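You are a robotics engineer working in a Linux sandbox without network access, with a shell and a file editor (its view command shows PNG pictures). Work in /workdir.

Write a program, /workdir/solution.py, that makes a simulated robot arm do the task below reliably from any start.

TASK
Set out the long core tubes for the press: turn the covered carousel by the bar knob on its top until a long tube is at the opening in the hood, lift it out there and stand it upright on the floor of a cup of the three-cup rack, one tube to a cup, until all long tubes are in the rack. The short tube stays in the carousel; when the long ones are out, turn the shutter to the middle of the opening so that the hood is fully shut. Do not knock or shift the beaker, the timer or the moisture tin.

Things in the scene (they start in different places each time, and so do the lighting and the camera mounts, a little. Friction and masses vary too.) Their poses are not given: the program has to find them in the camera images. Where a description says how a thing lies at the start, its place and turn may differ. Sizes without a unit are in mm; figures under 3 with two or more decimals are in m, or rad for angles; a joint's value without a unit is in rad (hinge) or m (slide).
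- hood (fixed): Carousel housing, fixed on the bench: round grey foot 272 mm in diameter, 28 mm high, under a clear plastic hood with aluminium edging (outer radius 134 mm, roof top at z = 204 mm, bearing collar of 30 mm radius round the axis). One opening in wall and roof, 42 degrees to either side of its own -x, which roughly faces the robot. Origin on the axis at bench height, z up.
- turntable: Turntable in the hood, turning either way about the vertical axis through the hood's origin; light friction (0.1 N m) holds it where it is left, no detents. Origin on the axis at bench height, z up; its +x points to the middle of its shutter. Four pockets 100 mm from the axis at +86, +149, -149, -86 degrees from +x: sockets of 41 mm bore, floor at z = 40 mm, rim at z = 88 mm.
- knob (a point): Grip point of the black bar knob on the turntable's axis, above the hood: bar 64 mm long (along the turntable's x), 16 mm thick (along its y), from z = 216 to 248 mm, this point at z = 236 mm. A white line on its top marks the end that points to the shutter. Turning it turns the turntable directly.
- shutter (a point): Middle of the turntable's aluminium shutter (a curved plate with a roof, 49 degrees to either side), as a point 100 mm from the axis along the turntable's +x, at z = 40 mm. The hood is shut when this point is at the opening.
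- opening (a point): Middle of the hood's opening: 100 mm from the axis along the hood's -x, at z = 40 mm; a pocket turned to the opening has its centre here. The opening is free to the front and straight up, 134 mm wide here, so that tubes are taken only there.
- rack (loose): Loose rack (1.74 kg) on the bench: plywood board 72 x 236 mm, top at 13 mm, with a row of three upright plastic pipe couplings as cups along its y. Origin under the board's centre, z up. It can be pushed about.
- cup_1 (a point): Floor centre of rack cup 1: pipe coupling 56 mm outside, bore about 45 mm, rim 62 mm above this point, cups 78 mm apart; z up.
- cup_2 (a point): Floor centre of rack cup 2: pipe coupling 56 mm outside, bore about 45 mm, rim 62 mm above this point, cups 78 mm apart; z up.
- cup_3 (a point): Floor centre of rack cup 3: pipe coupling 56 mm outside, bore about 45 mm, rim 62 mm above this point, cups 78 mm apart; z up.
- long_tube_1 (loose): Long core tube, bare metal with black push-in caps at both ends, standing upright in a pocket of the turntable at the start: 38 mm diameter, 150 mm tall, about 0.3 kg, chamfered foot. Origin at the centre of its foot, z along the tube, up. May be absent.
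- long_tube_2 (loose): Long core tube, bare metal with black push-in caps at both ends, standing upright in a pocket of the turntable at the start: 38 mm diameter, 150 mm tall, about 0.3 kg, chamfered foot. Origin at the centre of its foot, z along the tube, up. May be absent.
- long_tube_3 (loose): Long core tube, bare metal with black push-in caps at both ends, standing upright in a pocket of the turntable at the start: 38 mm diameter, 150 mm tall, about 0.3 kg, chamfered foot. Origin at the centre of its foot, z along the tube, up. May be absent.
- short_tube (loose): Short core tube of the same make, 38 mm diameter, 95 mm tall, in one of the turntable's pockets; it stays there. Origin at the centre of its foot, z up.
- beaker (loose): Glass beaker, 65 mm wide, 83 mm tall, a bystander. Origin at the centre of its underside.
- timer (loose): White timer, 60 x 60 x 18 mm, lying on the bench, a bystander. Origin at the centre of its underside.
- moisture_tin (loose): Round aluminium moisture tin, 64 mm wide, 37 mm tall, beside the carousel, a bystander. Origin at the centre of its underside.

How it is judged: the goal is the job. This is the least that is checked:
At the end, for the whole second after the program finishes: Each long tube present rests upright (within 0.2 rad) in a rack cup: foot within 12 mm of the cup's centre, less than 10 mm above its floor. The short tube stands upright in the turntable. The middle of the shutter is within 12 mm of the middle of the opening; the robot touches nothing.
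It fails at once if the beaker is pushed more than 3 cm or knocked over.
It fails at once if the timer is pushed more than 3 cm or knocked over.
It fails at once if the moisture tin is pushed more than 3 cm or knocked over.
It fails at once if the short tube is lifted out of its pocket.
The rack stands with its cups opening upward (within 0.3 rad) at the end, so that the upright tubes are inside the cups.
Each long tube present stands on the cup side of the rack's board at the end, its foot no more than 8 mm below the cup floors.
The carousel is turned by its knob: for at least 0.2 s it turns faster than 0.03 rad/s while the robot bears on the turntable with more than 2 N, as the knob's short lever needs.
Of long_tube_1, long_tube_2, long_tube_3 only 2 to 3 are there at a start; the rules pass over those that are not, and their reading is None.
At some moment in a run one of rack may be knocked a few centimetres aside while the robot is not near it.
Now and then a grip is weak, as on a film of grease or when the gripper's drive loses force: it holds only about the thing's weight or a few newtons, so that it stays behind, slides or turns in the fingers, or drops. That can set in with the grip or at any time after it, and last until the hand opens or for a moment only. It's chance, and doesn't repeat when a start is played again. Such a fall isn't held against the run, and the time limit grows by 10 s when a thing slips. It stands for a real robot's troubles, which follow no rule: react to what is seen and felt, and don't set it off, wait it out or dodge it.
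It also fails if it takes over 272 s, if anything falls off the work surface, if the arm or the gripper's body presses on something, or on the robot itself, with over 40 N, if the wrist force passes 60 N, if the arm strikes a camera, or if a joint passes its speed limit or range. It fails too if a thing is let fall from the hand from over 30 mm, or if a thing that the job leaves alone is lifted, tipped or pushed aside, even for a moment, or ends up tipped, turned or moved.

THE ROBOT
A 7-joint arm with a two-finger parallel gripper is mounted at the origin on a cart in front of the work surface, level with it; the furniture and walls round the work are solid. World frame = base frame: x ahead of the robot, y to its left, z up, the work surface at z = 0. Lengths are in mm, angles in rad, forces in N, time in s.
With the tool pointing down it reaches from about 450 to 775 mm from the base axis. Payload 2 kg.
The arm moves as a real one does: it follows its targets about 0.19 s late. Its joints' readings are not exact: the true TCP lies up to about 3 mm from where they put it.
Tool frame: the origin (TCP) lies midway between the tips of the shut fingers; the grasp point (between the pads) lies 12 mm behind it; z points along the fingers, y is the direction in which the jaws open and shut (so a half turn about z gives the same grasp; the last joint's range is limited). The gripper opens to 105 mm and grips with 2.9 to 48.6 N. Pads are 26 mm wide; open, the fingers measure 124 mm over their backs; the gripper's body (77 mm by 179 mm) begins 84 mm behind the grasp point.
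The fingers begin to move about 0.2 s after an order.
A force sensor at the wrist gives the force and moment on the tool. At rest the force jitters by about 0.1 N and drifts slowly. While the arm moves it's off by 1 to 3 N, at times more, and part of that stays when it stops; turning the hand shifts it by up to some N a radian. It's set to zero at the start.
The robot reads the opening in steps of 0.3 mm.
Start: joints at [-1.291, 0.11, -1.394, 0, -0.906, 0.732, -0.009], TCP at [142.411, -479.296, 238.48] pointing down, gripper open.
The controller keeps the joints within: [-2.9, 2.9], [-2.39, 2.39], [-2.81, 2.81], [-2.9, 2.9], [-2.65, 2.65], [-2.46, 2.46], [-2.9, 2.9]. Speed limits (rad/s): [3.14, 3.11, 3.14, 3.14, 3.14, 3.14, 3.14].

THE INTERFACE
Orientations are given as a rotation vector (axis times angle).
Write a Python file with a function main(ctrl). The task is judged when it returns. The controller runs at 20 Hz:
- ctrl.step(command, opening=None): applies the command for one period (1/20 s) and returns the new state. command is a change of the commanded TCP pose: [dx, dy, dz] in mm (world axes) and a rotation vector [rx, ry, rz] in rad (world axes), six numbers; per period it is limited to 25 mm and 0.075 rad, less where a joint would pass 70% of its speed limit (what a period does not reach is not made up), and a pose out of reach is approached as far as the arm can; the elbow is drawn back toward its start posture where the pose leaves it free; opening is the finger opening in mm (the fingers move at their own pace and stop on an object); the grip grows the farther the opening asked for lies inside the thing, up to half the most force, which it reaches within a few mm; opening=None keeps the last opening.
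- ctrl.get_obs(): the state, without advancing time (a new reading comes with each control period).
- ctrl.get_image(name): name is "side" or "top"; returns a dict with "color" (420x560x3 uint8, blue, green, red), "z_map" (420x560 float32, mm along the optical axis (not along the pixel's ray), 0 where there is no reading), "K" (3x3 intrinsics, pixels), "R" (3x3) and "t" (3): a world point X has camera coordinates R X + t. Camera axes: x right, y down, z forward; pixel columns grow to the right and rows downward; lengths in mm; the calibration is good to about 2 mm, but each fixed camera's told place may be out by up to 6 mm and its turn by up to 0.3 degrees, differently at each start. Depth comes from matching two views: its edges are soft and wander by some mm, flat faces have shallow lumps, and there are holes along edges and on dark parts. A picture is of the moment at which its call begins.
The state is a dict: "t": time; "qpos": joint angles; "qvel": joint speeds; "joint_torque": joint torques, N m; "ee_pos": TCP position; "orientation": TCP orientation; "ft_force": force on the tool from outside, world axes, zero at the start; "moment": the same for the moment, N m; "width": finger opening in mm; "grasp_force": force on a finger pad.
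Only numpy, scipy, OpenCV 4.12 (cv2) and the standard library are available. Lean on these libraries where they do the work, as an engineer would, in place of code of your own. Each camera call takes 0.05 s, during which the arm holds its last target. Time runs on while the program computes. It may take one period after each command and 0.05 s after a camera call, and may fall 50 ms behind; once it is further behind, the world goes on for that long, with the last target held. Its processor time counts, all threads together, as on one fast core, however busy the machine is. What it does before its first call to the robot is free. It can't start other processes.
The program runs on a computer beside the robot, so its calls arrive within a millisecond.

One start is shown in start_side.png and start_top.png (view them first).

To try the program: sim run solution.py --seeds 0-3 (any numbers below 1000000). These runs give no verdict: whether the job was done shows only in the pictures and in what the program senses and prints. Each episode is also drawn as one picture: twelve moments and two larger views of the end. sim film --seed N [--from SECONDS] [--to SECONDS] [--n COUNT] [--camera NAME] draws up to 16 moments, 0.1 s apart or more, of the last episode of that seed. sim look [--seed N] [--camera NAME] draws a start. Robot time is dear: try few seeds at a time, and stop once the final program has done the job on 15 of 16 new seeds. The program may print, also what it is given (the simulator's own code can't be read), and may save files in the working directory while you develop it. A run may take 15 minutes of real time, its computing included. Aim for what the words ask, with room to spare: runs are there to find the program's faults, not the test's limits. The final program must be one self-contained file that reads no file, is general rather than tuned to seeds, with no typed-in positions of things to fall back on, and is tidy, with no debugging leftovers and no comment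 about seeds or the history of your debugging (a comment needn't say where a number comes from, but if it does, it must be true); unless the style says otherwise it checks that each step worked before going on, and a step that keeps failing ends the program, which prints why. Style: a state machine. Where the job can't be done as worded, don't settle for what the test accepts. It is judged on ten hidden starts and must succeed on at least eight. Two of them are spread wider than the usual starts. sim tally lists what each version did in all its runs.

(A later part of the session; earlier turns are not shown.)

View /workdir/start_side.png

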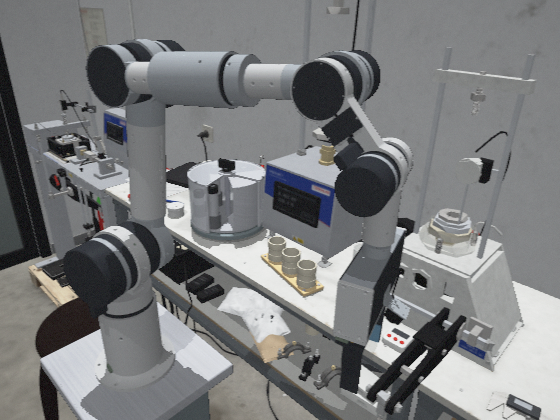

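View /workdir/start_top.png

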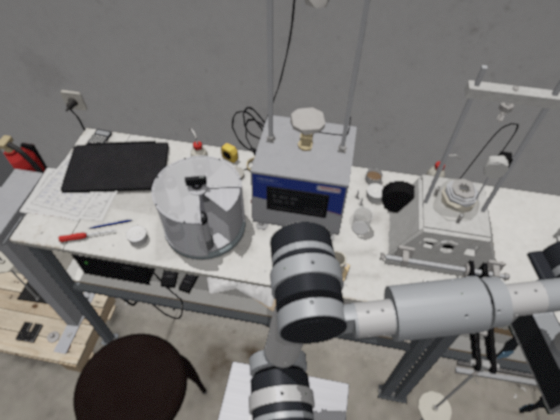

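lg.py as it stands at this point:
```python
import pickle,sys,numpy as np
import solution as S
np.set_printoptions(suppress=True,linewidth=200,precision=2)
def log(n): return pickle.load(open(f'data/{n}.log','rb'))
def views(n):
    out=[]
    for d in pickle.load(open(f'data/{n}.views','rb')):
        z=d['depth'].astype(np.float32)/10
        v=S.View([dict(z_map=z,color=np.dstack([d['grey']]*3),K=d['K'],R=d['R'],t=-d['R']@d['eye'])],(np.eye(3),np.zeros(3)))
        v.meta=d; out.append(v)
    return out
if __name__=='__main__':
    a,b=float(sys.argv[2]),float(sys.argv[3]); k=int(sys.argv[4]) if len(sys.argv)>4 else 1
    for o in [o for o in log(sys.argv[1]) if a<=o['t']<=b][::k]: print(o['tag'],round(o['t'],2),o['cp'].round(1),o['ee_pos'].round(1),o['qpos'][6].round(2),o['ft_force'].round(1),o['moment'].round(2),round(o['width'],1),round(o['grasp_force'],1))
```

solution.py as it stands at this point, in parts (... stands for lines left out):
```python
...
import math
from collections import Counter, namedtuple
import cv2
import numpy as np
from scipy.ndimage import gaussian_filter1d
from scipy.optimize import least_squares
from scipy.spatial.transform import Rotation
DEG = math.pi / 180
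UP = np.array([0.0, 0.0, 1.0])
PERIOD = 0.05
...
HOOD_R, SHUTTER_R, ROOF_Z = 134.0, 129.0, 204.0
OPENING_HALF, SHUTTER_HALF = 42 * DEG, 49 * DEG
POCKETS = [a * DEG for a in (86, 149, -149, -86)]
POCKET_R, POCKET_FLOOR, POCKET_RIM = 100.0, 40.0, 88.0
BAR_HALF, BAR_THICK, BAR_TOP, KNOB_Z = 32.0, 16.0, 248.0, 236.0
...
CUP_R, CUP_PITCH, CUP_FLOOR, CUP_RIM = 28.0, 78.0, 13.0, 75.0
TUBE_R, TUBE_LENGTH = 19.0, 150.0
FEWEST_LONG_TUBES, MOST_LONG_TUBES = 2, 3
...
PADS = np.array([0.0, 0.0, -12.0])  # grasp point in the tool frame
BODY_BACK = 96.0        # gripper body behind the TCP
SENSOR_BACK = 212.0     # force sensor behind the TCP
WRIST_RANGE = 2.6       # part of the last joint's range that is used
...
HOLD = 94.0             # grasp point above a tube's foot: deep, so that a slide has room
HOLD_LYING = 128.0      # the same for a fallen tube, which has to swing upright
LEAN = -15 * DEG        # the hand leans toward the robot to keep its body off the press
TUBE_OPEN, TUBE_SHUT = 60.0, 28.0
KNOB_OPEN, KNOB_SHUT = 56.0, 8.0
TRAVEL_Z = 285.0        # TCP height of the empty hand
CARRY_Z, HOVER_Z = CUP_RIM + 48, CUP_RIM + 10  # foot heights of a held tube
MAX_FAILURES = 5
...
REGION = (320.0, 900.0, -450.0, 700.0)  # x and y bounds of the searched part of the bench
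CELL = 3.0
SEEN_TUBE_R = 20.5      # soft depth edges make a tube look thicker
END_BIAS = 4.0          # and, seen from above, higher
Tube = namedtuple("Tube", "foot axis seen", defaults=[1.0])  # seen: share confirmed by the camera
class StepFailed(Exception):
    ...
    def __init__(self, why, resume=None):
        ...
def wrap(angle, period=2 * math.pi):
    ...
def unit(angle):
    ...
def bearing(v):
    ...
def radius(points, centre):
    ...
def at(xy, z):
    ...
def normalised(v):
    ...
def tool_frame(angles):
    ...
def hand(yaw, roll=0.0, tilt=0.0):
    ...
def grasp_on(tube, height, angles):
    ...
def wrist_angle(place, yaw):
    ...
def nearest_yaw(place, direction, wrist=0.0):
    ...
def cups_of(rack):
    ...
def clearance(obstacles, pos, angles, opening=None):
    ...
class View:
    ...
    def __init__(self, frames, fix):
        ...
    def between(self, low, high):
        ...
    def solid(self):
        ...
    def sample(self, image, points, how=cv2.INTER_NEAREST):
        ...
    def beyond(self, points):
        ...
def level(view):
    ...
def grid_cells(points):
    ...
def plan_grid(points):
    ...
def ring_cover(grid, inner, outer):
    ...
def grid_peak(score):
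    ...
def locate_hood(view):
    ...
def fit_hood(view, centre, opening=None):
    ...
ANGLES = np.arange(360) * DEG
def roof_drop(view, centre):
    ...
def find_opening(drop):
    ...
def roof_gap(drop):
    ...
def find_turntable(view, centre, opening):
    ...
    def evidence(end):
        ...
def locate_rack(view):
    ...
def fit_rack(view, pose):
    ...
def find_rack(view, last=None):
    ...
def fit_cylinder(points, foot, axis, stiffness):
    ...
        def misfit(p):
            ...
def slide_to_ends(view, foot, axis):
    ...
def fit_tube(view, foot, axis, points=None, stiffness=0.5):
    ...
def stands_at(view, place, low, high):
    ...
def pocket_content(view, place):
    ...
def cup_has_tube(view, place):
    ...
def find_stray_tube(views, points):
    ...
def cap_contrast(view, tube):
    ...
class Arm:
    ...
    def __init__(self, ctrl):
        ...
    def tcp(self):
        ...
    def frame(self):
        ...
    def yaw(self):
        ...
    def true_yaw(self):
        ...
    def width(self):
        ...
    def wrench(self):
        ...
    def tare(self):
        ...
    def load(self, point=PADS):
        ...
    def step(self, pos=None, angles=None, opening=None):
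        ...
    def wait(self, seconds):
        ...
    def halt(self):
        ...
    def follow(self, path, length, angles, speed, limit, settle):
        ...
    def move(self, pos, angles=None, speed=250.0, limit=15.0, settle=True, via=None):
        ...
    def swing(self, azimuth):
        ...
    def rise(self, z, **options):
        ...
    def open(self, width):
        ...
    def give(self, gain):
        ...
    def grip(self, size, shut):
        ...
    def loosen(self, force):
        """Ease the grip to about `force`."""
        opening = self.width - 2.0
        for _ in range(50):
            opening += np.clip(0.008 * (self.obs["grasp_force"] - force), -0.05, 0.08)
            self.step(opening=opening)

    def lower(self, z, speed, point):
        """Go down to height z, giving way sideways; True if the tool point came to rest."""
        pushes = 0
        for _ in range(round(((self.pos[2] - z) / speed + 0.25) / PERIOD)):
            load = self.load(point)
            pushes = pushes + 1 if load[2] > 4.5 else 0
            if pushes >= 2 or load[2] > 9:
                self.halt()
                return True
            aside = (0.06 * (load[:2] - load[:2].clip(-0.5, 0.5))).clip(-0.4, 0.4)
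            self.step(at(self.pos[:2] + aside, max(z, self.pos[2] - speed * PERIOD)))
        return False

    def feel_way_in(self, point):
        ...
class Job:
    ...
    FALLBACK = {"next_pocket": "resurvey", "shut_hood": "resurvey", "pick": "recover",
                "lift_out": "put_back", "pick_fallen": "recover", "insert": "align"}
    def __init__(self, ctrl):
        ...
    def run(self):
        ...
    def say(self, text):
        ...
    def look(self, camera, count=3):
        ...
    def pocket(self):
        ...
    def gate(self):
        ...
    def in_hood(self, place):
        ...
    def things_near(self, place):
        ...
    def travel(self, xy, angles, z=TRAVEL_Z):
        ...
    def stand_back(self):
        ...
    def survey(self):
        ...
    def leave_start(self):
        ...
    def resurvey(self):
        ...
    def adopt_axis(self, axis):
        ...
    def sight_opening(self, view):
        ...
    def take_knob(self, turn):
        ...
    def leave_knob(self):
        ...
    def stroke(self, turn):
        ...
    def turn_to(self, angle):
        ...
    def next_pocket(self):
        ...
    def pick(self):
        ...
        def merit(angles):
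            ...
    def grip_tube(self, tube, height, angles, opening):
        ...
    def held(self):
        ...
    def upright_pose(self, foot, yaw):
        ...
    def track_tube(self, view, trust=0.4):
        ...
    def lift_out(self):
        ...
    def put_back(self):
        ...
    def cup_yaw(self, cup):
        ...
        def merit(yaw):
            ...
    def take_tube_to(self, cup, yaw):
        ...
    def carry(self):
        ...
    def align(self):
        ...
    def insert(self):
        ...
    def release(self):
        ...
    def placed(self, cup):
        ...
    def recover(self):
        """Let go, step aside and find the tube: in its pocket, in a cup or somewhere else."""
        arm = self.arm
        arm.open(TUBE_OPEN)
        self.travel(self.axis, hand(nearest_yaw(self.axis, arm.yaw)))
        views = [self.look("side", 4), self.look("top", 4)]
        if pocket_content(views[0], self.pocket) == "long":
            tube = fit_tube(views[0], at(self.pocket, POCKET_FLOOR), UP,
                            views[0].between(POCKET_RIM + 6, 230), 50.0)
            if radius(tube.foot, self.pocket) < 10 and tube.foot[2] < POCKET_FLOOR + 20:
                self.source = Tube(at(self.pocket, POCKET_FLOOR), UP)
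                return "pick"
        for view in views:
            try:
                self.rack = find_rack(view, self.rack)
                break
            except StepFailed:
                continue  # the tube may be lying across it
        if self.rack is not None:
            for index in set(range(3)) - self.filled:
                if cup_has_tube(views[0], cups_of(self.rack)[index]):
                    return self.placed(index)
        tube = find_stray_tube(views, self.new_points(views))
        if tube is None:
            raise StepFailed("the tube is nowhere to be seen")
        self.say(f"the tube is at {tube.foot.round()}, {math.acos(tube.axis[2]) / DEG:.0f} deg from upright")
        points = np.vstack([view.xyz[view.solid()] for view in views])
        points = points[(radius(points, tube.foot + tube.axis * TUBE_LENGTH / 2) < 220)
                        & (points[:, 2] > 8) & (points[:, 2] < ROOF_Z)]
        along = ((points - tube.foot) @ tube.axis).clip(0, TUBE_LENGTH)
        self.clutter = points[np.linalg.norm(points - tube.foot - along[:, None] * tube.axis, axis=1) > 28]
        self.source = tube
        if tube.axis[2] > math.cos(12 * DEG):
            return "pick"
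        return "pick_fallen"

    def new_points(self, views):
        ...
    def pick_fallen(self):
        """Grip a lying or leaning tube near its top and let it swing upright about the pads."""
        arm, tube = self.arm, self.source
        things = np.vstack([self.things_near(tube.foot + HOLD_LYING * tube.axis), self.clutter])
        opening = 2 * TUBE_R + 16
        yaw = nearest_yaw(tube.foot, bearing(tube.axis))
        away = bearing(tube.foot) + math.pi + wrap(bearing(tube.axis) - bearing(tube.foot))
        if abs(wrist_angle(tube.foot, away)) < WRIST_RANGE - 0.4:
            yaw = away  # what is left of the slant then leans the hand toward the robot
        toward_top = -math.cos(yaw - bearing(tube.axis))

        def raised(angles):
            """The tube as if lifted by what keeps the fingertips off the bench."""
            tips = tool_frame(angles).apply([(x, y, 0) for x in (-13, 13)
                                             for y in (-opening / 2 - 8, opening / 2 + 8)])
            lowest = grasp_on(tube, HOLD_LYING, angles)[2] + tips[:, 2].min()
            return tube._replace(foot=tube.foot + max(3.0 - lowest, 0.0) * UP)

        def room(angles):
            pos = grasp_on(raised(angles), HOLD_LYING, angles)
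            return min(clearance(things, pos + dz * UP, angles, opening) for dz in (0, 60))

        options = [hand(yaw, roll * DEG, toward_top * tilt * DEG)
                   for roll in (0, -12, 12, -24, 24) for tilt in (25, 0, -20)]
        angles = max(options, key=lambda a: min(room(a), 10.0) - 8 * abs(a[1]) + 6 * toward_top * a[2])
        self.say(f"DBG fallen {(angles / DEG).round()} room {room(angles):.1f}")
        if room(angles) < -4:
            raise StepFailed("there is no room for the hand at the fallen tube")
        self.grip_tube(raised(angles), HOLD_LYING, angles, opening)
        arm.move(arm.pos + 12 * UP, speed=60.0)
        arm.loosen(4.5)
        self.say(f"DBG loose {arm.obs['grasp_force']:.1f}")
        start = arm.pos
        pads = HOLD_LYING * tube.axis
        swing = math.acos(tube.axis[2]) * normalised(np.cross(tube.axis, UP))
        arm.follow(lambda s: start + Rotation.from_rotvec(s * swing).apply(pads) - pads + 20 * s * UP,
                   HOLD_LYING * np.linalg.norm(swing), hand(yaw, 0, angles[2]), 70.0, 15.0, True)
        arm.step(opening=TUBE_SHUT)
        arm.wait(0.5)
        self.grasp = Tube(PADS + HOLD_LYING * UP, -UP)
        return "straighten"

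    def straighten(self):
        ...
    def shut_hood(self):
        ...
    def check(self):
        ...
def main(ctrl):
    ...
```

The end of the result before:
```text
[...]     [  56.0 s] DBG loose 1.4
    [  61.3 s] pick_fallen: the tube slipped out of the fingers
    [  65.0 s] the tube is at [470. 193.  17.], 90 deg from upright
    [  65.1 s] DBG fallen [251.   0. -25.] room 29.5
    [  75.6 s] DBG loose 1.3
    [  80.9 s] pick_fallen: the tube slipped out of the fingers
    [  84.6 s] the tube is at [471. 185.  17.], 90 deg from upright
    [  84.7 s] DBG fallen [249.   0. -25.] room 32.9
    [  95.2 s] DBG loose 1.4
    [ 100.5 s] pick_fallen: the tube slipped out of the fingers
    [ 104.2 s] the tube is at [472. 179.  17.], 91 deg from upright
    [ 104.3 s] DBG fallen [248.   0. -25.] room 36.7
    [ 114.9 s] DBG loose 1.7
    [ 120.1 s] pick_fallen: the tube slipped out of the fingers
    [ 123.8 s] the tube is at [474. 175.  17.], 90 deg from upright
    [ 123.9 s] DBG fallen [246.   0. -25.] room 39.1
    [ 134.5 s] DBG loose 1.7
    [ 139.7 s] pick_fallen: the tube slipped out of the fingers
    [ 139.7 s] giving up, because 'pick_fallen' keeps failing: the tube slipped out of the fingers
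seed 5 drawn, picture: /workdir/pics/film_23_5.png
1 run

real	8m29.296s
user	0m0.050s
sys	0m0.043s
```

```bash
cd /workdir; python3 lg.py r9761 51.5 61.3 2; sim film --seed 5 --from 39 --to 61 --n 12 --camera side
```

View /workdir/pics/film_23_5.png

```text
pick_fallen 51.52 [430.8  81.4   8.5] [431.1  81.2   9.1] -1.78 [-0.  -2.4 -0.6] [-0.44  0.13 -0.09] 53.4 0.0
pick_fallen 51.62 [430.8  81.4   8.5] [431.1  81.2   9. ] -1.78 [-0.  -2.  -0.7] [-0.44  0.13 -0.09] 51.4 0.0
pick_fallen 51.73 [430.8  81.4   8.5] [431.1  81.2   9. ] -1.78 [-0.1 -2.1 -0.7] [-0.44  0.14 -0.1 ] 49.5 0.0
pick_fallen 51.83 [430.8  81.4   8.5] [431.2  81.2   9. ] -1.78 [-0.1 -2.5 -0.6] [-0.45  0.13 -0.1 ] 47.5 0.0
pick_fallen 51.92 [430.8  81.4   8.5] [431.2  81.1   9. ] -1.78 [-0.4 -2.2 -0.7] [-0.44  0.13 -0.09] 45.6 0.0
pick_fallen 52.02 [430.8  81.4   8.5] [431.2  81.1   8.9] -1.78 [ 0.1 -1.9 -0.8] [-0.43  0.14 -0.09] 43.4 0.0
pick_fallen 52.12 [430.8  81.4   8.5] [431.3  81.1   8.9] -1.78 [-0.3 -2.2 -0.6] [-0.44  0.13 -0.09] 41.4 0.0
pick_fallen 52.23 [430.8  81.5   8.5] [431.2  81.2   8.9] -1.78 [-0.4 -2.4 -0.6] [-0.43  0.14 -0.09] 39.5 0.0
pick_fallen 52.33 [430.8  81.5   8.5] [430.9  81.3   8.9] -1.78 [ 0.5 -2.8 -0.2] [-0.48  0.01 -0.14] 37.8 23.9
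pick_fallen 52.42 [430.9  81.4   8.5] [430.9  81.3   8.9] -1.78 [ 0.1 -3.   0.4] [-0.51  0.02 -0.16] 37.8 24.1
pick_fallen 52.52 [430.9  81.4   8.5] [430.9  81.3   8.9] -1.78 [ 0.1 -3.6  1. ] [-0.54  0.02 -0.16] 37.8 24.1
pick_fallen 52.62 [430.9  81.4   8.5] [430.9  81.4   8.9] -1.78 [ 0.5 -3.4  1. ] [-0.55 -0.04 -0.2 ] 37.8 24.1
pick_fallen 52.73 [430.9  81.4   8.5] [430.8  81.4   8.9] -1.78 [ 0.9 -3.   0.9] [-0.53 -0.08 -0.24] 37.8 24.1
pick_fallen 52.83 [430.9  81.4   8.5] [430.7  81.4   8.9] -1.78 [ 0.5 -3.   0.5] [-0.5  -0.11 -0.25] 37.8 24.1
pick_fallen 52.92 [430.9  81.4  10.8] [430.6  81.5   8.9] -1.78 [ 0.6 -3.1  0.4] [-0.51 -0.1  -0.26] 37.8 24.1
pick_fallen 53.02 [430.9  81.4  15.8] [430.   81.9   8.9] -1.78 [ 0.9 -3.  -0.5] [-0.54 -0.08 -0.26] 37.8 24.1
pick_fallen 53.12 [430.9  81.4  19.9] [428.4  82.9   9.6] -1.78 [-0.3 -2.7 -4. ] [-0.8   0.18 -0.14] 37.8 24.1
pick_fallen 53.23 [430.9  81.4  20.5] [428.2  83.6  13.9] -1.77 [-0.7 -2.4 -3.3] [-0.85  0.28 -0.07] 37.5 24.3
pick_fallen 53.33 [430.9  81.4  20.5] [430.1  82.5  18. ] -1.77 [ 0.1 -2.6 -3.8] [-0.92  0.26 -0.1 ] 37.5 24.3
pick_fallen 53.42 [430.9  81.4  20.5] [430.7  82.   19.9] -1.77 [-0.1 -2.3 -4.1] [-0.94  0.27 -0.11] 37.5 24.3
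pick_fallen 53.52 [430.9  81.4  20.5] [430.6  81.7  20.4] -1.77 [-0.3 -2.3 -3.8] [-0.93  0.28 -0.1 ] 37.5 24.3
pick_fallen 53.62 [430.9  81.4  20.5] [430.7  81.2  20.7] -1.77 [-0.3 -2.  -4.1] [-0.93  0.28 -0.09] 37.5 24.3
pick_fallen 53.73 [430.9  81.4  20.5] [430.8  81.1  20.8] -1.77 [-0.1 -2.1 -4.1] [-0.93  0.27 -0.11] 37.5 24.3
pick_fallen 53.83 [430.9  81.4  20.5] [430.9  81.   21. ] -1.77 [-0.  -2.3 -4.1] [-0.94  0.25 -0.11] 37.5 24.3
pick_fallen 53.92 [430.9  81.4  20.5] [430.9  81.   21. ] -1.77 [-0.2 -2.3 -3.9] [-0.92  0.27 -0.1 ] 37.5 24.3
pick_fallen 54.02 [430.9  81.4  20.5] [430.9  81.   21.1] -1.77 [ 0.1 -2.4 -3.9] [-0.94  0.28 -0.11] 37.5 24.3
pick_fallen 54.12 [430.9  81.4  20.5] [430.9  81.   21.1] -1.77 [-0.1 -2.1 -3.9] [-0.93  0.27 -0.11] 37.5 24.3
pick_fallen 54.23 [430.9  81.4  20.5] [430.9  81.   21.1] -1.77 [-0.1 -2.3 -4. ] [-0.93  0.28 -0.1 ] 37.5 24.3
pick_fallen 54.33 [430.9  81.4  20.5] [430.9  81.   21.1] -1.77 [-0.3 -2.2 -3.6] [-0.92  0.27 -0.1 ] 37.5 24.3
pick_fallen 54.42 [430.9  81.4  20.5] [430.9  81.   21.1] -1.77 [ 0.3 -2.3 -3.8] [-0.92  0.26 -0.1 ] 37.5 24.3
pick_fallen 54.52 [430.9  81.4  20.5] [430.9  81.   21.1] -1.77 [-0.1 -2.2 -4.1] [-0.93  0.27 -0.1 ] 37.5 24.3
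pick_fallen 54.62 [430.9  81.4  20.5] [430.9  81.   21.1] -1.77 [-0.1 -2.3 -3.9] [-0.92  0.27 -0.1 ] 37.5 24.3
pick_fallen 54.73 [430.9  81.4  20.5] [430.9  81.   21.1] -1.77 [-0.1 -2.2 -3.9] [-0.93  0.27 -0.1 ] 37.5 22.6
pick_fallen 54.83 [430.9  81.4  20.5] [430.9  81.   21.1] -1.77 [-0.3 -2.1 -4. ] [-0.94  0.28 -0.11] 37.8 18.2
pick_fallen 54.92 [430.9  81.4  20.5] [430.9  81.   21.1] -1.77 [-0.2 -2.4 -4.1] [-0.9   0.27 -0.11] 37.8 13.2
pick_fallen 55.02 [430.9  81.4  20.5] [430.9  81.   21.1] -1.77 [-0.  -2.4 -2.7] [-0.75  0.21 -0.09] 37.8 9.0
pick_fallen 55.12 [430.9  81.4  20.5] [430.9  81.   21.1] -1.77 [-0.1 -2.5 -2.8] [-0.74  0.22 -0.09] 37.8 5.0
pick_fallen 55.23 [430.9  81.4  20.5] [430.9  81.   21.1] -1.77 [-0.1 -2.5 -2.5] [-0.69  0.2  -0.09] 37.8 2.1
pick_fallen 55.33 [430.9  81.4  20.5] [430.9  81.   21.2] -1.77 [-0.1 -2.7 -1.8] [-0.59  0.16 -0.11] 38.1 0.8
pick_fallen 55.42 [430.9  81.4  20.5] [431.1  81.   21.3] -1.77 [-0.7 -2.4  0.1] [-0.41  0.19 -0.06] 38.1 0.2
pick_fallen 55.52 [430.9  81.4  20.5] [431.3  81.   21.5] -1.77 [-0.4 -2.3 -0.6] [-0.44  0.14 -0.08] 37.8 0.1
pick_fallen 55.62 [430.9  81.4  20.5] [431.3  81.   21.6] -1.77 [-0.4 -2.2 -0.3] [-0.45  0.15 -0.09] 37.8 0.2
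pick_fallen 55.73 [430.9  81.4  20.5] [431.3  81.   21.6] -1.77 [-0.5 -2.5 -0.4] [-0.47  0.16 -0.09] 37.8 0.4
pick_fallen 55.83 [430.9  81.4  20.5] [431.3  81.   21.6] -1.77 [-0.3 -2.6 -0.1] [-0.47  0.15 -0.09] 37.8 0.7
pick_fallen 55.92 [430.9  81.4  20.5] [431.3  81.   21.6] -1.77 [-0.3 -2.5 -0.3] [-0.46  0.18 -0.07] 37.5 1.0
pick_fallen 56.02 [430.9  81.4  20.5] [431.3  81.   21.6] -1.77 [-0.6 -2.4 -0.4] [-0.45  0.17 -0.08] 37.5 1.4
pick_fallen 56.12 [430.9  81.4  20.8] [431.3  81.   21.6] -1.77 [-0.7 -2.4 -0.3] [-0.46  0.19 -0.08] 37.5 1.8
pick_fallen 56.23 [430.9  81.4  21.5] [431.3  81.   21.6] -1.77 [-0.6 -2.6 -0. ] [-0.46  0.2  -0.05] 37.5 2.2
pick_fallen 56.33 [430.9  81.4  22.9] [431.2  81.1  21.8] -1.76 [-0.2 -2.7 -2.4] [-0.64  0.2  -0.1 ] 37.5 2.1
pick_fallen 56.42 [430.9  81.4  24.7] [431.   81.   22.4] -1.76 [-0.1 -1.9 -2.7] [-0.52  0.13 -0.11] 37.5 2.1
pick_fallen 56.52 [430.9  81.5  27. ] [430.9  80.8  23.4] -1.76 [-0.1 -2.3 -2.9] [-0.56  0.13 -0.12] 37.5 2.1
pick_fallen 56.62 [431.   81.6  29.8] [430.9  80.9  25.5] -1.76 [-0.4 -1.3 -2.7] [-0.53  0.14 -0.12] 37.5 2.1
pick_fallen 56.73 [431.1  81.9  33.1] [431.   80.9  28.1] -1.75 [ 0.6 -1.6 -2.5] [-0.55  0.16 -0.11] 37.5 2.1
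pick_fallen 56.83 [431.2  82.2  36.9] [431.1  80.9  31.1] -1.75 [ 0.4 -2.3 -2.5] [-0.54  0.17 -0.11] 37.5 2.0
pick_fallen 56.92 [431.3  82.7  41. ] [431.3  80.8  34.5] -1.74 [ 0.1 -1.7 -2.9] [-0.54  0.17 -0.11] 37.5 2.0
pick_fallen 57.02 [431.5  83.4  45.6] [431.5  80.8  38.3] -1.74 [ 0.2 -1.4 -3.8] [-0.53  0.17 -0.08] 37.5 1.9
pick_fallen 57.12 [431.8  84.3  50.6] [431.7  81.4  42.6] -1.73 [ 0.9 -2.2 -3.4] [-0.55  0.17 -0.09] 37.5 1.8
pick_fallen 57.23 [432.2  85.4  55.9] [431.9  82.6  47.2] -1.72 [-0.2 -2.2 -2.4] [-0.54  0.15 -0.12] 37.5 1.7
pick_fallen 57.33 [432.6  86.7  61.5] [432.1  83.9  52.2] -1.71 [-0.3 -1.9 -3.4] [-0.55  0.14 -0.1 ] 37.5 1.5
pick_fallen 57.42 [433.2  88.4  67.3] [432.4  85.3  57.5] -1.7 [-0.1 -1.6 -2.8] [-0.54  0.17 -0.11] 37.5 1.3
pick_fallen 57.52 [433.8  90.4  73.3] [433.2  86.8  63.4] -1.69 [-0.1 -1.8 -0.4] [-0.43  0.11 -0.09] 37.5 0.0
pick_fallen 57.62 [434.5  92.7  79.5] [433.8  88.5  69.3] -1.68 [ 0.1 -2.2 -0.7] [-0.44  0.11 -0.1 ] 37.5 0.0
pick_fallen 57.73 [435.4  95.3  85.8] [434.3  90.6  75.2] -1.67 [-0.9 -2.3  0.1] [-0.44  0.13 -0.12] 37.5 0.0
pick_fallen 57.83 [436.3  98.4  92.1] [434.9  93.   81.3] -1.65 [-0.2 -2.3 -0.7] [-0.45  0.13 -0.1 ] 37.5 0.0
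pick_fallen 57.92 [437.4 101.7  98.4] [435.8  95.7  87.5] -1.64 [-0.2 -2.6 -1.9] [-0.44  0.13 -0.1 ] 37.5 0.0
pick_fallen 58.02 [438.6 105.4 104.5] [436.7  98.8  93.7] -1.62 [ 0.4 -2.3 -0.1] [-0.44  0.12 -0.1 ] 37.5 0.0
pick_fallen 58.12 [439.9 109.4 110.6] [437.8 102.2  99.9] -1.61 [-0.5 -3.5 -0.3] [-0.43  0.13 -0.11] 37.5 0.0
pick_fallen 58.23 [441.3 113.8 116.5] [439.  105.9 106.1] -1.59 [-1.3 -2.2 -0.2] [-0.44  0.12 -0.08] 37.5 0.0
pick_fallen 58.33 [442.8 118.4 122.1] [440.3 110.  112.1] -1.57 [-0.8 -1.8 -1.6] [-0.43  0.14 -0.09] 37.5 0.0
pick_fallen 58.42 [444.3 123.2 127.5] [441.7 114.3 117.9] -1.56 [-0.1 -2.  -1. ] [-0.44  0.12 -0.1 ] 37.5 0.0
pick_fallen 58.52 [445.9 128.3 132.6] [443.2 119.  123.4] -1.54 [-0.  -2.2 -1.9] [-0.44  0.13 -0.09] 37.5 0.0
pick_fallen 58.62 [447.6 133.5 137.3] [444.7 123.8 128.7] -1.52 [-0.7 -2.  -1. ] [-0.46  0.12 -0.12] 37.5 0.0
pick_fallen 58.73 [449.3 138.8 141.6] [446.3 128.9 133.7] -1.5 [-0.1 -2.8 -0.5] [-0.44  0.14 -0.09] 37.5 0.0
pick_fallen 58.83 [451.  144.2 145.6] [448.  134.1 138.4] -1.48 [-0.5 -2.5  0.7] [-0.44  0.13 -0.1 ] 37.5 0.0
pick_fallen 58.92 [452.7 149.6 149.2] [449.7 139.4 142.6] -1.47 [-0.3 -2.2 -0. ] [-0.42  0.13 -0.1 ] 37.5 0.0
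pick_fallen 59.02 [454.5 154.9 152.4] [451.5 144.7 146.8] -1.45 [-0.1 -2.5 -0.7] [-0.43  0.12 -0.1 ] 37.5 0.0
pick_fallen 59.12 [456.1 160.2 155.2] [453.1 150.1 150.8] -1.43 [ 0.7 -2.4 -0. ] [-0.42  0.12 -0.11] 37.5 0.0
pick_fallen 59.23 [457.8 165.3 157.7] [454.7 155.5 154.8] -1.42 [ 0.7 -1.1 -0.5] [-0.43  0.11 -0.1 ] 37.5 0.0
pick_fallen 59.33 [459.4 170.2 159.8] [456.  160.8 158.1] -1.4 [-0.6 -2.9 -1.3] [-0.44  0.12 -0.11] 37.5 0.0
pick_fallen 59.42 [460.9 174.9 161.6] [456.8 166.  159.7] -1.39 [ 0.5 -2.2 -0.6] [-0.43  0.13 -0.11] 37.5 0.0
pick_fallen 59.52 [462.3 179.4 163.1] [458.6 170.8 161.1] -1.38 [ 0.1 -2.2 -0.5] [-0.44  0.12 -0.09] 37.5 0.0
pick_fallen 59.62 [463.6 183.5 164.3] [460.5 175.3 162.5] -1.36 [-0.8 -1.7  0.2] [-0.43  0.11 -0.09] 37.5 0.0
pick_fallen 59.73 [464.8 187.3 165.3] [462.1 179.6 163.8] -1.35 [-0.  -2.1 -0. ] [-0.44  0.14 -0.09] 37.5 0.0
pick_fallen 59.83 [465.9 190.7 166.1] [463.5 183.7 165. ] -1.34 [ 0.1 -2.1 -0.1] [-0.41  0.13 -0.08] 37.5 0.0
pick_fallen 59.92 [466.9 193.8 166.7] [464.8 187.4 165.9] -1.33 [ 0.2 -2.4 -0. ] [-0.42  0.12 -0.08] 37.5 0.0
pick_fallen 60.02 [467.8 196.5 167.2] [466.  190.8 166.7] -1.32 [-0.2 -2.  -0.5] [-0.43  0.12 -0.11] 37.5 0.0
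pick_fallen 60.12 [468.5 198.7 167.5] [466.9 193.7 167.3] -1.32 [ 0.2 -2.7 -0.9] [-0.43  0.11 -0.1 ] 37.5 0.0
pick_fallen 60.23 [469.1 200.5 167.8] [467.7 196.3 167.7] -1.31 [ 0.5 -2.7  0.2] [-0.43  0.12 -0.1 ] 37.5 0.0
pick_fallen 60.33 [469.5 201.8 167.9] [468.4 198.5 168.1] -1.31 [-0.2 -2.2  0.2] [-0.43  0.12 -0.1 ] 37.5 0.0
pick_fallen 60.42 [469.8 202.7 168. ] [469.  200.2 168.3] -1.3 [-0.1 -2.8 -0.5] [-0.43  0.13 -0.09] 37.5 0.0
pick_fallen 60.52 [469.9 203.2 168.1] [469.4 201.5 168.5] -1.3 [-0.2 -2.  -0.6] [-0.43  0.13 -0.1 ] 37.5 0.0
pick_fallen 60.62 [469.9 203.3 168.1] [469.7 202.3 168.6] -1.3 [-0.3 -2.2 -0.6] [-0.44  0.13 -0.09] 37.5 0.0
pick_fallen 60.73 [469.9 203.3 168.1] [469.9 202.7 168.7] -1.3 [-0.2 -2.5 -0.7] [-0.45  0.14 -0.1 ] 37.5 0.0
pick_fallen 60.83 [469.9 203.3 168.1] [470.  202.8 168.7] -1.3 [-0.4 -2.4 -0.8] [-0.44  0.14 -0.09] 37.5 0.0
pick_fallen 60.92 [469.9 203.3 168.1] [470.1 202.9 168.7] -1.29 [-0.2 -2.5 -0.6] [-0.45  0.14 -0.1 ] 37.5 0.0
pick_fallen 61.02 [469.9 203.3 168.1] [470.2 202.9 168.7] -1.29 [-0.3 -2.1 -0.7] [-0.46  0.15 -0.1 ] 37.5 0.0
pick_fallen 61.12 [469.9 203.3 168.1] [470.1 202.9 168.7] -1.29 [-0.5 -2.2 -0.4] [-0.44  0.15 -0.11] 37.5 0.0
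pick_fallen 61.27 [470.  203.  168.7] [470.1 203.  168.8] -1.29 [-0.3 -2.3 -0.5] [-0.44  0.13 -0.1 ] 28.6 0.0
picture: /workdir/pics/part_2_5.png
```

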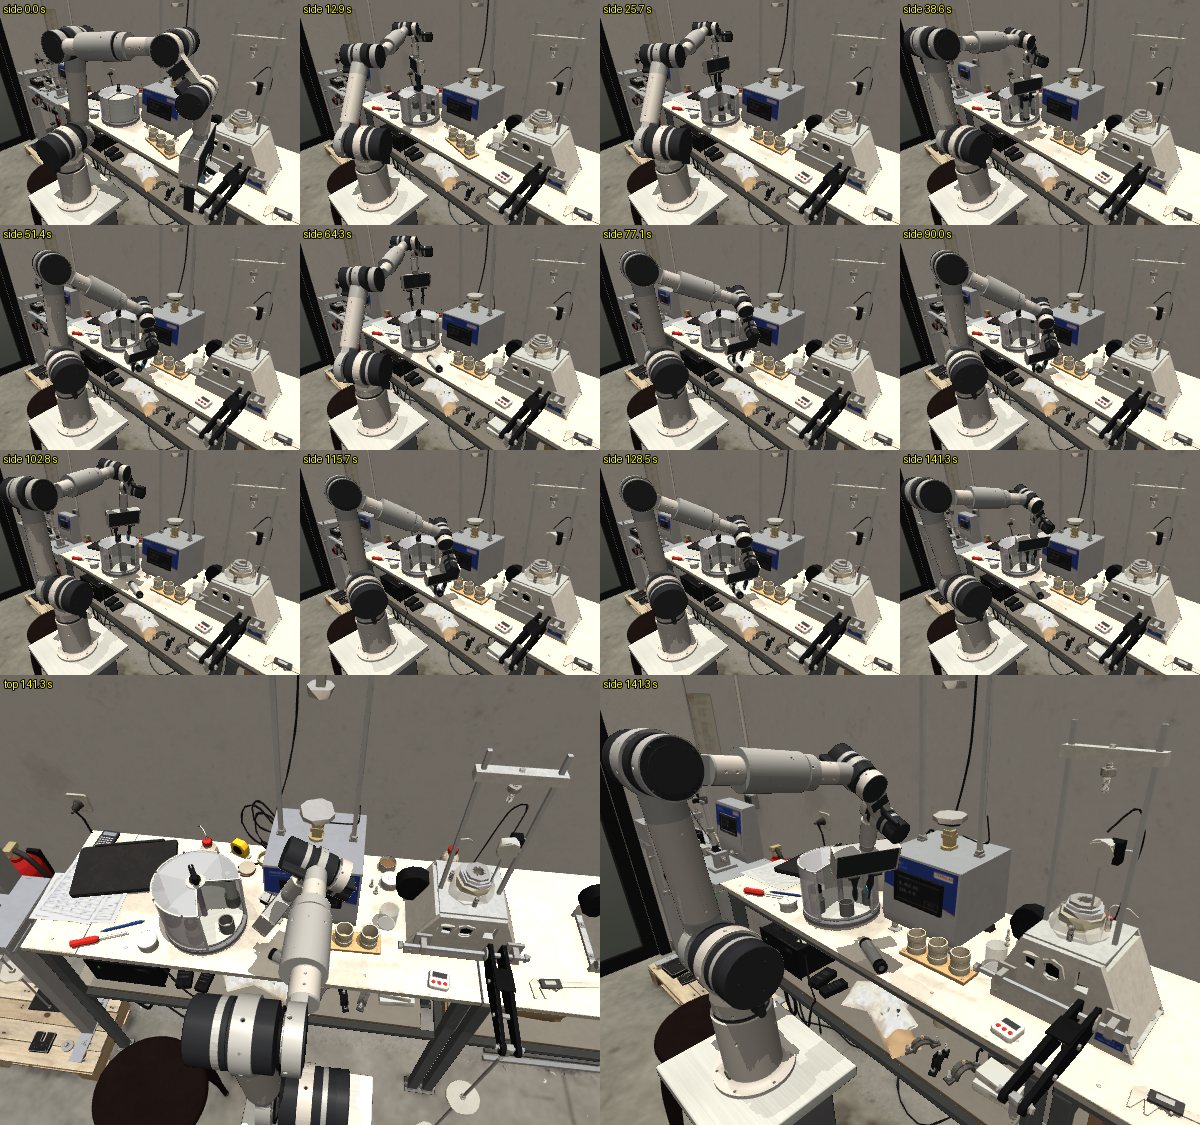

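```bash
cd /workdir; python3 - <<'E'
s=open('solution.py').read()
a=s.index("        opening = self.width - 2.0\n"); b=s.index("    def lower(self")
s=s[:a]+'''        opening = self.width - 1.3
        for _ in range(120):
            excess = self.obs["grasp_force"] - force
            if excess < 0.8:
                return
            opening += 0.0018 * (excess + 1)
            self.step(opening=opening)

'''+s[b:]
s=s.replace("arm.loosen(4.5)","arm.loosen(5.0)").replace("{math.acos(tube.axis[2]) / DEG:.0f} deg from upright","{math.acos(tube.axis[2]) / DEG:.0f} deg from upright")
open('solution.py','w').write(s)
E
(cat solution.py hook.py drop.py; echo "SPOT=(470,215);YAW=math.pi+1.3;TILT=-25*DEG;MAX_FAILURES=2") > dev.py; time sim run dev.py --seeds 5
```

```text
seed 5: ran (119.93 s, 0.43 s of it while the program computed)
  peaks (forces smoothed over 0.04 s; joint_speed as a share of its limit): {'wrist_N': 12.7, 'joint_speed': 0.49}
  printed:
    LOG data/rea1c
    [   0.7 s] carousel at [580. 409.], opening at -118 deg, shutter -12 deg from it
    [  13.2 s] pocket at -86 deg: empty
    [  16.0 s] pocket at -149 deg: short
    [  27.6 s] pocket at -211 deg: long
    [  28.8 s] DBG pick yaw 0 merit 17.1 axis [578.3 408.3]
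    [  36.1 s] DBG held [ 1.2 -0.2  2. ] seen 0.92 0.90 beta -15 grip 24
    [  41.6 s] carry: forced drop
    [  45.1 s] the tube is at [465. 192.  17.], 90 deg from upright
    [  45.2 s] DBG fallen [253.   0. -25.] room 29.0
    [  56.5 s] DBG loose 5.7
    [  63.5 s] DBG held [-18.3 -65.5 -29.4] seen 0.88 0.91 beta -29 grip 24
    [  64.4 s] DBG held [-0.1  0.3  4. ] seen 0.96 0.97 beta -29 grip 24
    [  64.5 s] DBG cup yaw 0 merit 15.0
    [  66.7 s] DBG held [ 2.1 -1.3  2. ] seen 0.94 0.97 beta -29 grip 24
    [  66.7 s] DBG align [ 1.2 -1.2] rack [555.06 -49.05   1.59] tcp [ 564.8 -123.9  255.3]
    [  71.4 s] DBG insert [ 560.5 -128.    15.9]
    [  73.2 s] a tube stands in cup 1
    [  83.5 s] pocket at -274 deg: long
    [  84.8 s] DBG pick yaw 0 merit 17.1 axis [578.3 408.3]
    [  93.3 s] DBG held [ 1.4 -0.8 -0. ] seen 0.99 0.96 beta -15 grip 24
    [  93.4 s] DBG cup yaw 0 merit 14.9
    [  96.2 s] DBG held [ 3.7 -1.5 -0. ] seen 0.91 0.83 beta -15 grip 24
    [  96.2 s] DBG align [-0.9 -0. ] rack [554.97 -49.     1.59] tcp [557.5 -48.1 206. ]
    [ 100.9 s] DBG insert [556.5 -49.2  13. ]
    [ 103.0 s] a tube stands in cup 2
    [ 103.0 s] DBG opening -118.5 [-118. -119. -119. -121. -122. -122.]
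    [ 118.5 s] DBG final 0.4
    [ 118.5 s] done: 2 long tubes are in the rack and the hood is shut
seed 5 drawn, picture: /workdir/pics/film_24_5.png
1 run

real	5m3.763s
user	0m0.058s
sys	0m0.068s
```

View /workdir/pics/film_24_5.png

```bash
cd /workdir; cat > slip.py <<'E'

# ---- imitate a weak grip at a random moment of the first carry, then stop once that tube is placed
import random
_rng = random.Random(os.urandom(4))
_S = dict(n=None, done=False, at=_rng.randint(LO, HI))
_st2 = Arm.step
def _weak(self, pos=None, angles=None, opening=None):
    if self.holding and not _S['done']:
        _S['n'] = 0 if _S['n'] is None else _S['n'] + 1
        if _S['n'] == _S['at']:
            opening = 38.3; print('FORCED SLIP at', self.obs['t'], self.tcp.round(), _S['at'])
        if _S['n'] == _S['at'] + DUR:
            opening = TUBE_SHUT; _S['done'] = True
    _st2(self, pos, angles, opening)
Arm.step = _weak
_op = Arm.open
def _o(self, w):
    if _S['n'] is not None and _S['n'] >= _S['at']: _S['done'] = True
    _op(self, w)
Arm.open = _o
_pl = Job.placed
def _p(self, cup):
    _pl(self, cup); return 'done'
Job.placed = _p
MAX_FAILURES = 3
E
(cat solution.py hook.py; echo "LO,HI,DUR=32,72,14"; cat slip.py) > dev.py; time sim run dev.py --seeds 12-15
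```

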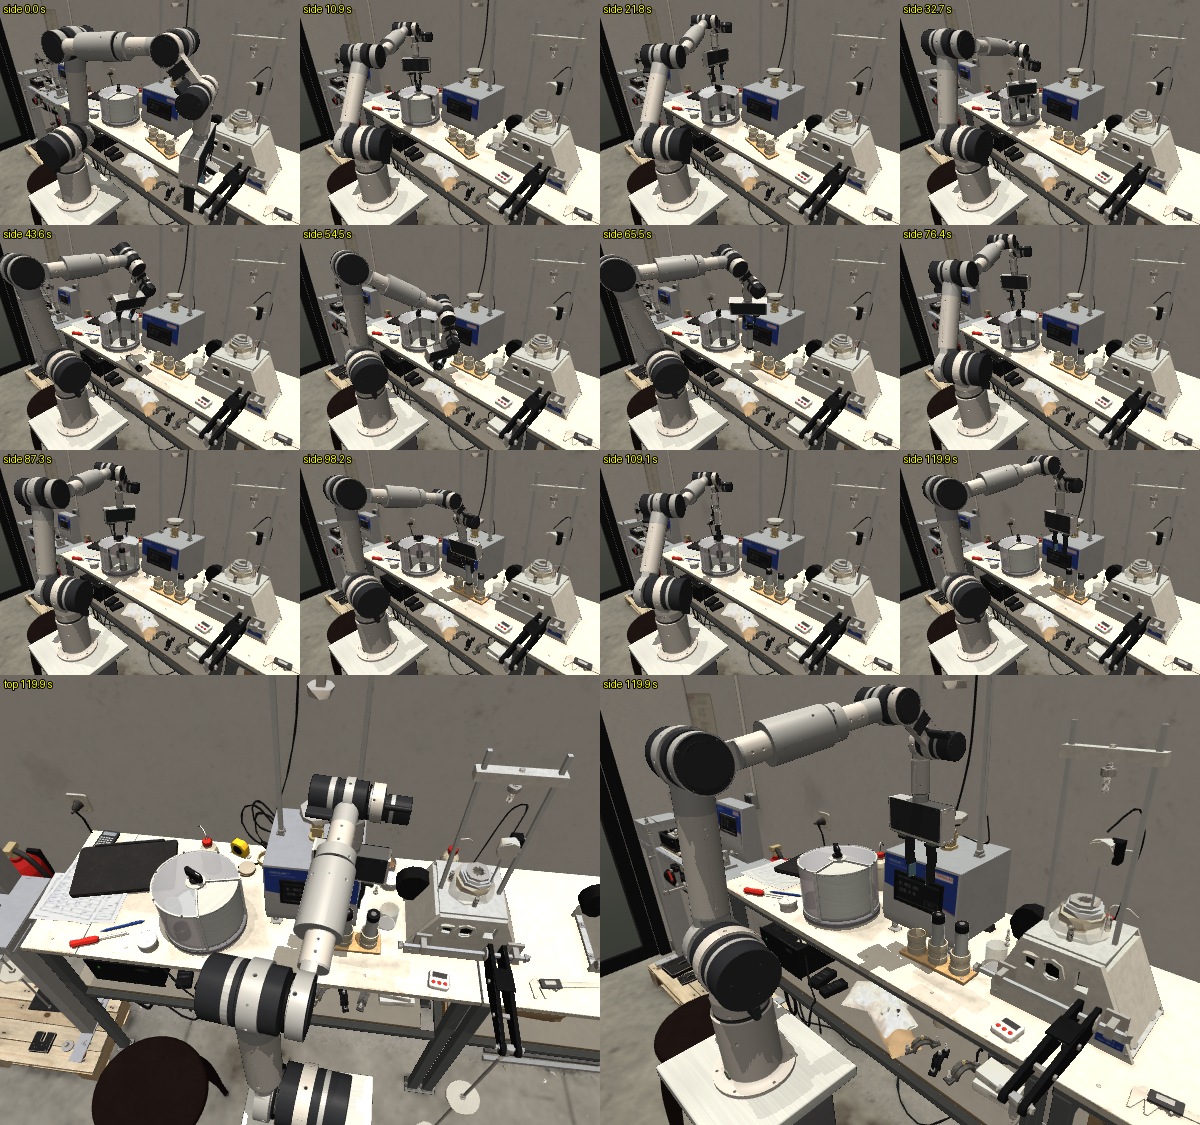

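```text
seed 12: ran (58.06 s, 0.26 s of it while the program computed)
  peaks (forces smoothed over 0.04 s; joint_speed as a share of its limit): {'wrist_N': 14.12, 'joint_speed': 0.54}
  printed:
    LOG data/r9f1d
    [   0.7 s] carousel at [562. 421.], opening at -122 deg, shutter -6 deg from it
    [  13.3 s] pocket at -86 deg: long
    [  14.6 s] DBG pick yaw 0 merit 17.3 axis [561.6 417.3]
    [  23.0 s] DBG held [ 1.5  0.3 -2. ] seen 0.96 0.94 beta -15 grip 24
    [  23.2 s] DBG cup yaw 0 merit 15.0
    FORCED SLIP at 24.075 [476. 293. 194.] 43
    [  25.2 s] carry: the tube slipped out of the fingers
    [  29.6 s] the tube is at [436. 196.  14.], 88 deg from upright
    [  29.7 s] DBG fallen [248.   0. -25.] room 24.4
    [  41.0 s] DBG loose 5.7
    [  47.9 s] DBG held [-22.2 -57.4 -27.8] seen 0.88 0.96 beta -25 grip 24
    [  48.0 s] DBG cup yaw 0 merit 15.0
    [  50.1 s] DBG held [1.2 1.7 2. ] seen 0.98 0.99 beta -25 grip 24
    [  50.1 s] DBG align [ 1.3 -1.8] rack [510.63 -10.63   1.66] tcp [528.5 -86.5 256.5]
    [  54.9 s] DBG insert [521.1 -89.   13.3]
    [  56.7 s] a tube stands in cup 1
    [  56.7 s] done: 1 long tubes are in the rack and the hood is shut
    WEAK 24.325 25.225
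seed 13: ran (58.64 s, 0.39 s of it while the program computed)
  peaks (forces smoothed over 0.04 s; joint_speed as a share of its limit): {'wrist_N': 14.57, 'joint_speed': 0.6}
  printed:
    LOG data/r46dc
    [   0.7 s] carousel at [583. 412.], opening at -119 deg, shutter -15 deg from it
    [  13.0 s] pocket at -86 deg: long
    [  14.3 s] DBG pick yaw 0 merit 17.3 axis [580.1 411.4]
    [  22.7 s] DBG held [ 3.  -1.2 -2. ] seen 0.94 0.92 beta -15 grip 24
    [  22.9 s] DBG cup yaw 0 merit 15.0
    FORCED SLIP at 23.925 [492. 268. 196.] 46
    [  25.1 s] carry: the tube slipped out of the fingers
    [  29.7 s] the tube is at [467. 157.  18.], 90 deg from upright
    [  29.8 s] DBG fallen [252.  12. -25.] room 9.0
    [  41.5 s] DBG loose 5.8
    [  48.3 s] DBG held [-18.8 -59.1 -36.1] seen 0.67 0.99 beta -24 grip 24
    [  48.5 s] DBG cup yaw 0 merit 15.0
    [  50.6 s] DBG held [ 1.6 -0.3 -0. ] seen 0.94 0.98 beta -24 grip 24
    [  50.6 s] DBG align [ 1.3 -0.7] rack [515.84 -59.98   1.63] tcp [ 533.2 -137.2  264.5]
    [  55.5 s] DBG insert [ 523.8 -139.    12.6]
    [  57.3 s] a tube stands in cup 1
    [  57.3 s] done: 1 long tubes are in the rack and the hood is shut
    WEAK 24.175 25.075
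seed 14: ran (37.36 s, 0.21 s of it while the program computed)
  peaks (forces smoothed over 0.04 s; joint_speed as a share of its limit): {'wrist_N': 14.15, 'joint_speed': 0.45}
  printed:
    LOG data/r8fda
    [   0.7 s] carousel at [579. 387.], opening at -108 deg, shutter 56 deg from it
    [  11.8 s] pocket at 86 deg: empty
    [  14.6 s] pocket at 149 deg: short
    [  17.3 s] pocket at 211 deg: long
    [  18.6 s] DBG pick yaw 20 merit 8.3 axis [579.1 379.2]
    [  25.8 s] DBG held [-1.   1.6 -2. ] seen 0.78 0.69 beta -15 grip 24
    [  26.0 s] DBG cup yaw 0 merit 15.0
    FORCED SLIP at 27.3333 [497. 140. 202.] 52
    [  28.4 s] carry: the tube slipped out of the fingers
    [  33.5 s] recover: the tube is nowhere to be seen
    [  34.7 s] recover: the tube is nowhere to be seen
    [  36.0 s] recover: the tube is nowhere to be seen
    [  36.0 s] giving up, because 'recover' keeps failing: the tube is nowhere to be seen
    WEAK 27.5833 28.4333
seed 15: ran (36.53 s, 0.12 s of it while the program computed)
  peaks (forces smoothed over 0.04 s; joint_speed as a share of its limit): {'wrist_N': 9.85, 'joint_speed': 0.43}
  printed:
    LOG data/rf015
    [   0.7 s] carousel at [578. 416.], opening at -127 deg, shutter 16 deg from it
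    [  14.7 s] pocket at 86 deg: long
    [  15.9 s] DBG pick yaw 0 merit 17.3 axis [574.9 408.9]
    [  24.5 s] DBG held [-0.6  2.6  0. ] seen 0.96 0.95 beta -15 grip 24
    [  24.7 s] DBG cup yaw 0 merit 15.0
    FORCED SLIP at 26.375 [446. 108. 204.] 59
    [  27.4 s] carry: the tube slipped out of the fingers
    [  32.7 s] recover: the tube is nowhere to be seen
    [  34.0 s] recover: the tube is nowhere to be seen
    [  35.2 s] recover: the tube is nowhere to be seen
    [  35.2 s] giving up, because 'recover' keeps failing: the tube is nowhere to be seen
    WEAK 26.625 27.425
seed 12 drawn, picture: /workdir/pics/film_28_12.png
seed 13 drawn, picture: /workdir/pics/film_28_13.png
seed 14 drawn, picture: /workdir/pics/film_28_14.png
seed 15 drawn, picture: /workdir/pics/film_28_15.png
4 run

real	2m47.557s
user	0m0.062s
sys	0m0.008s
```

View /workdir/pics/film_28_14.png

View /workdir/pics/film_28_15.png

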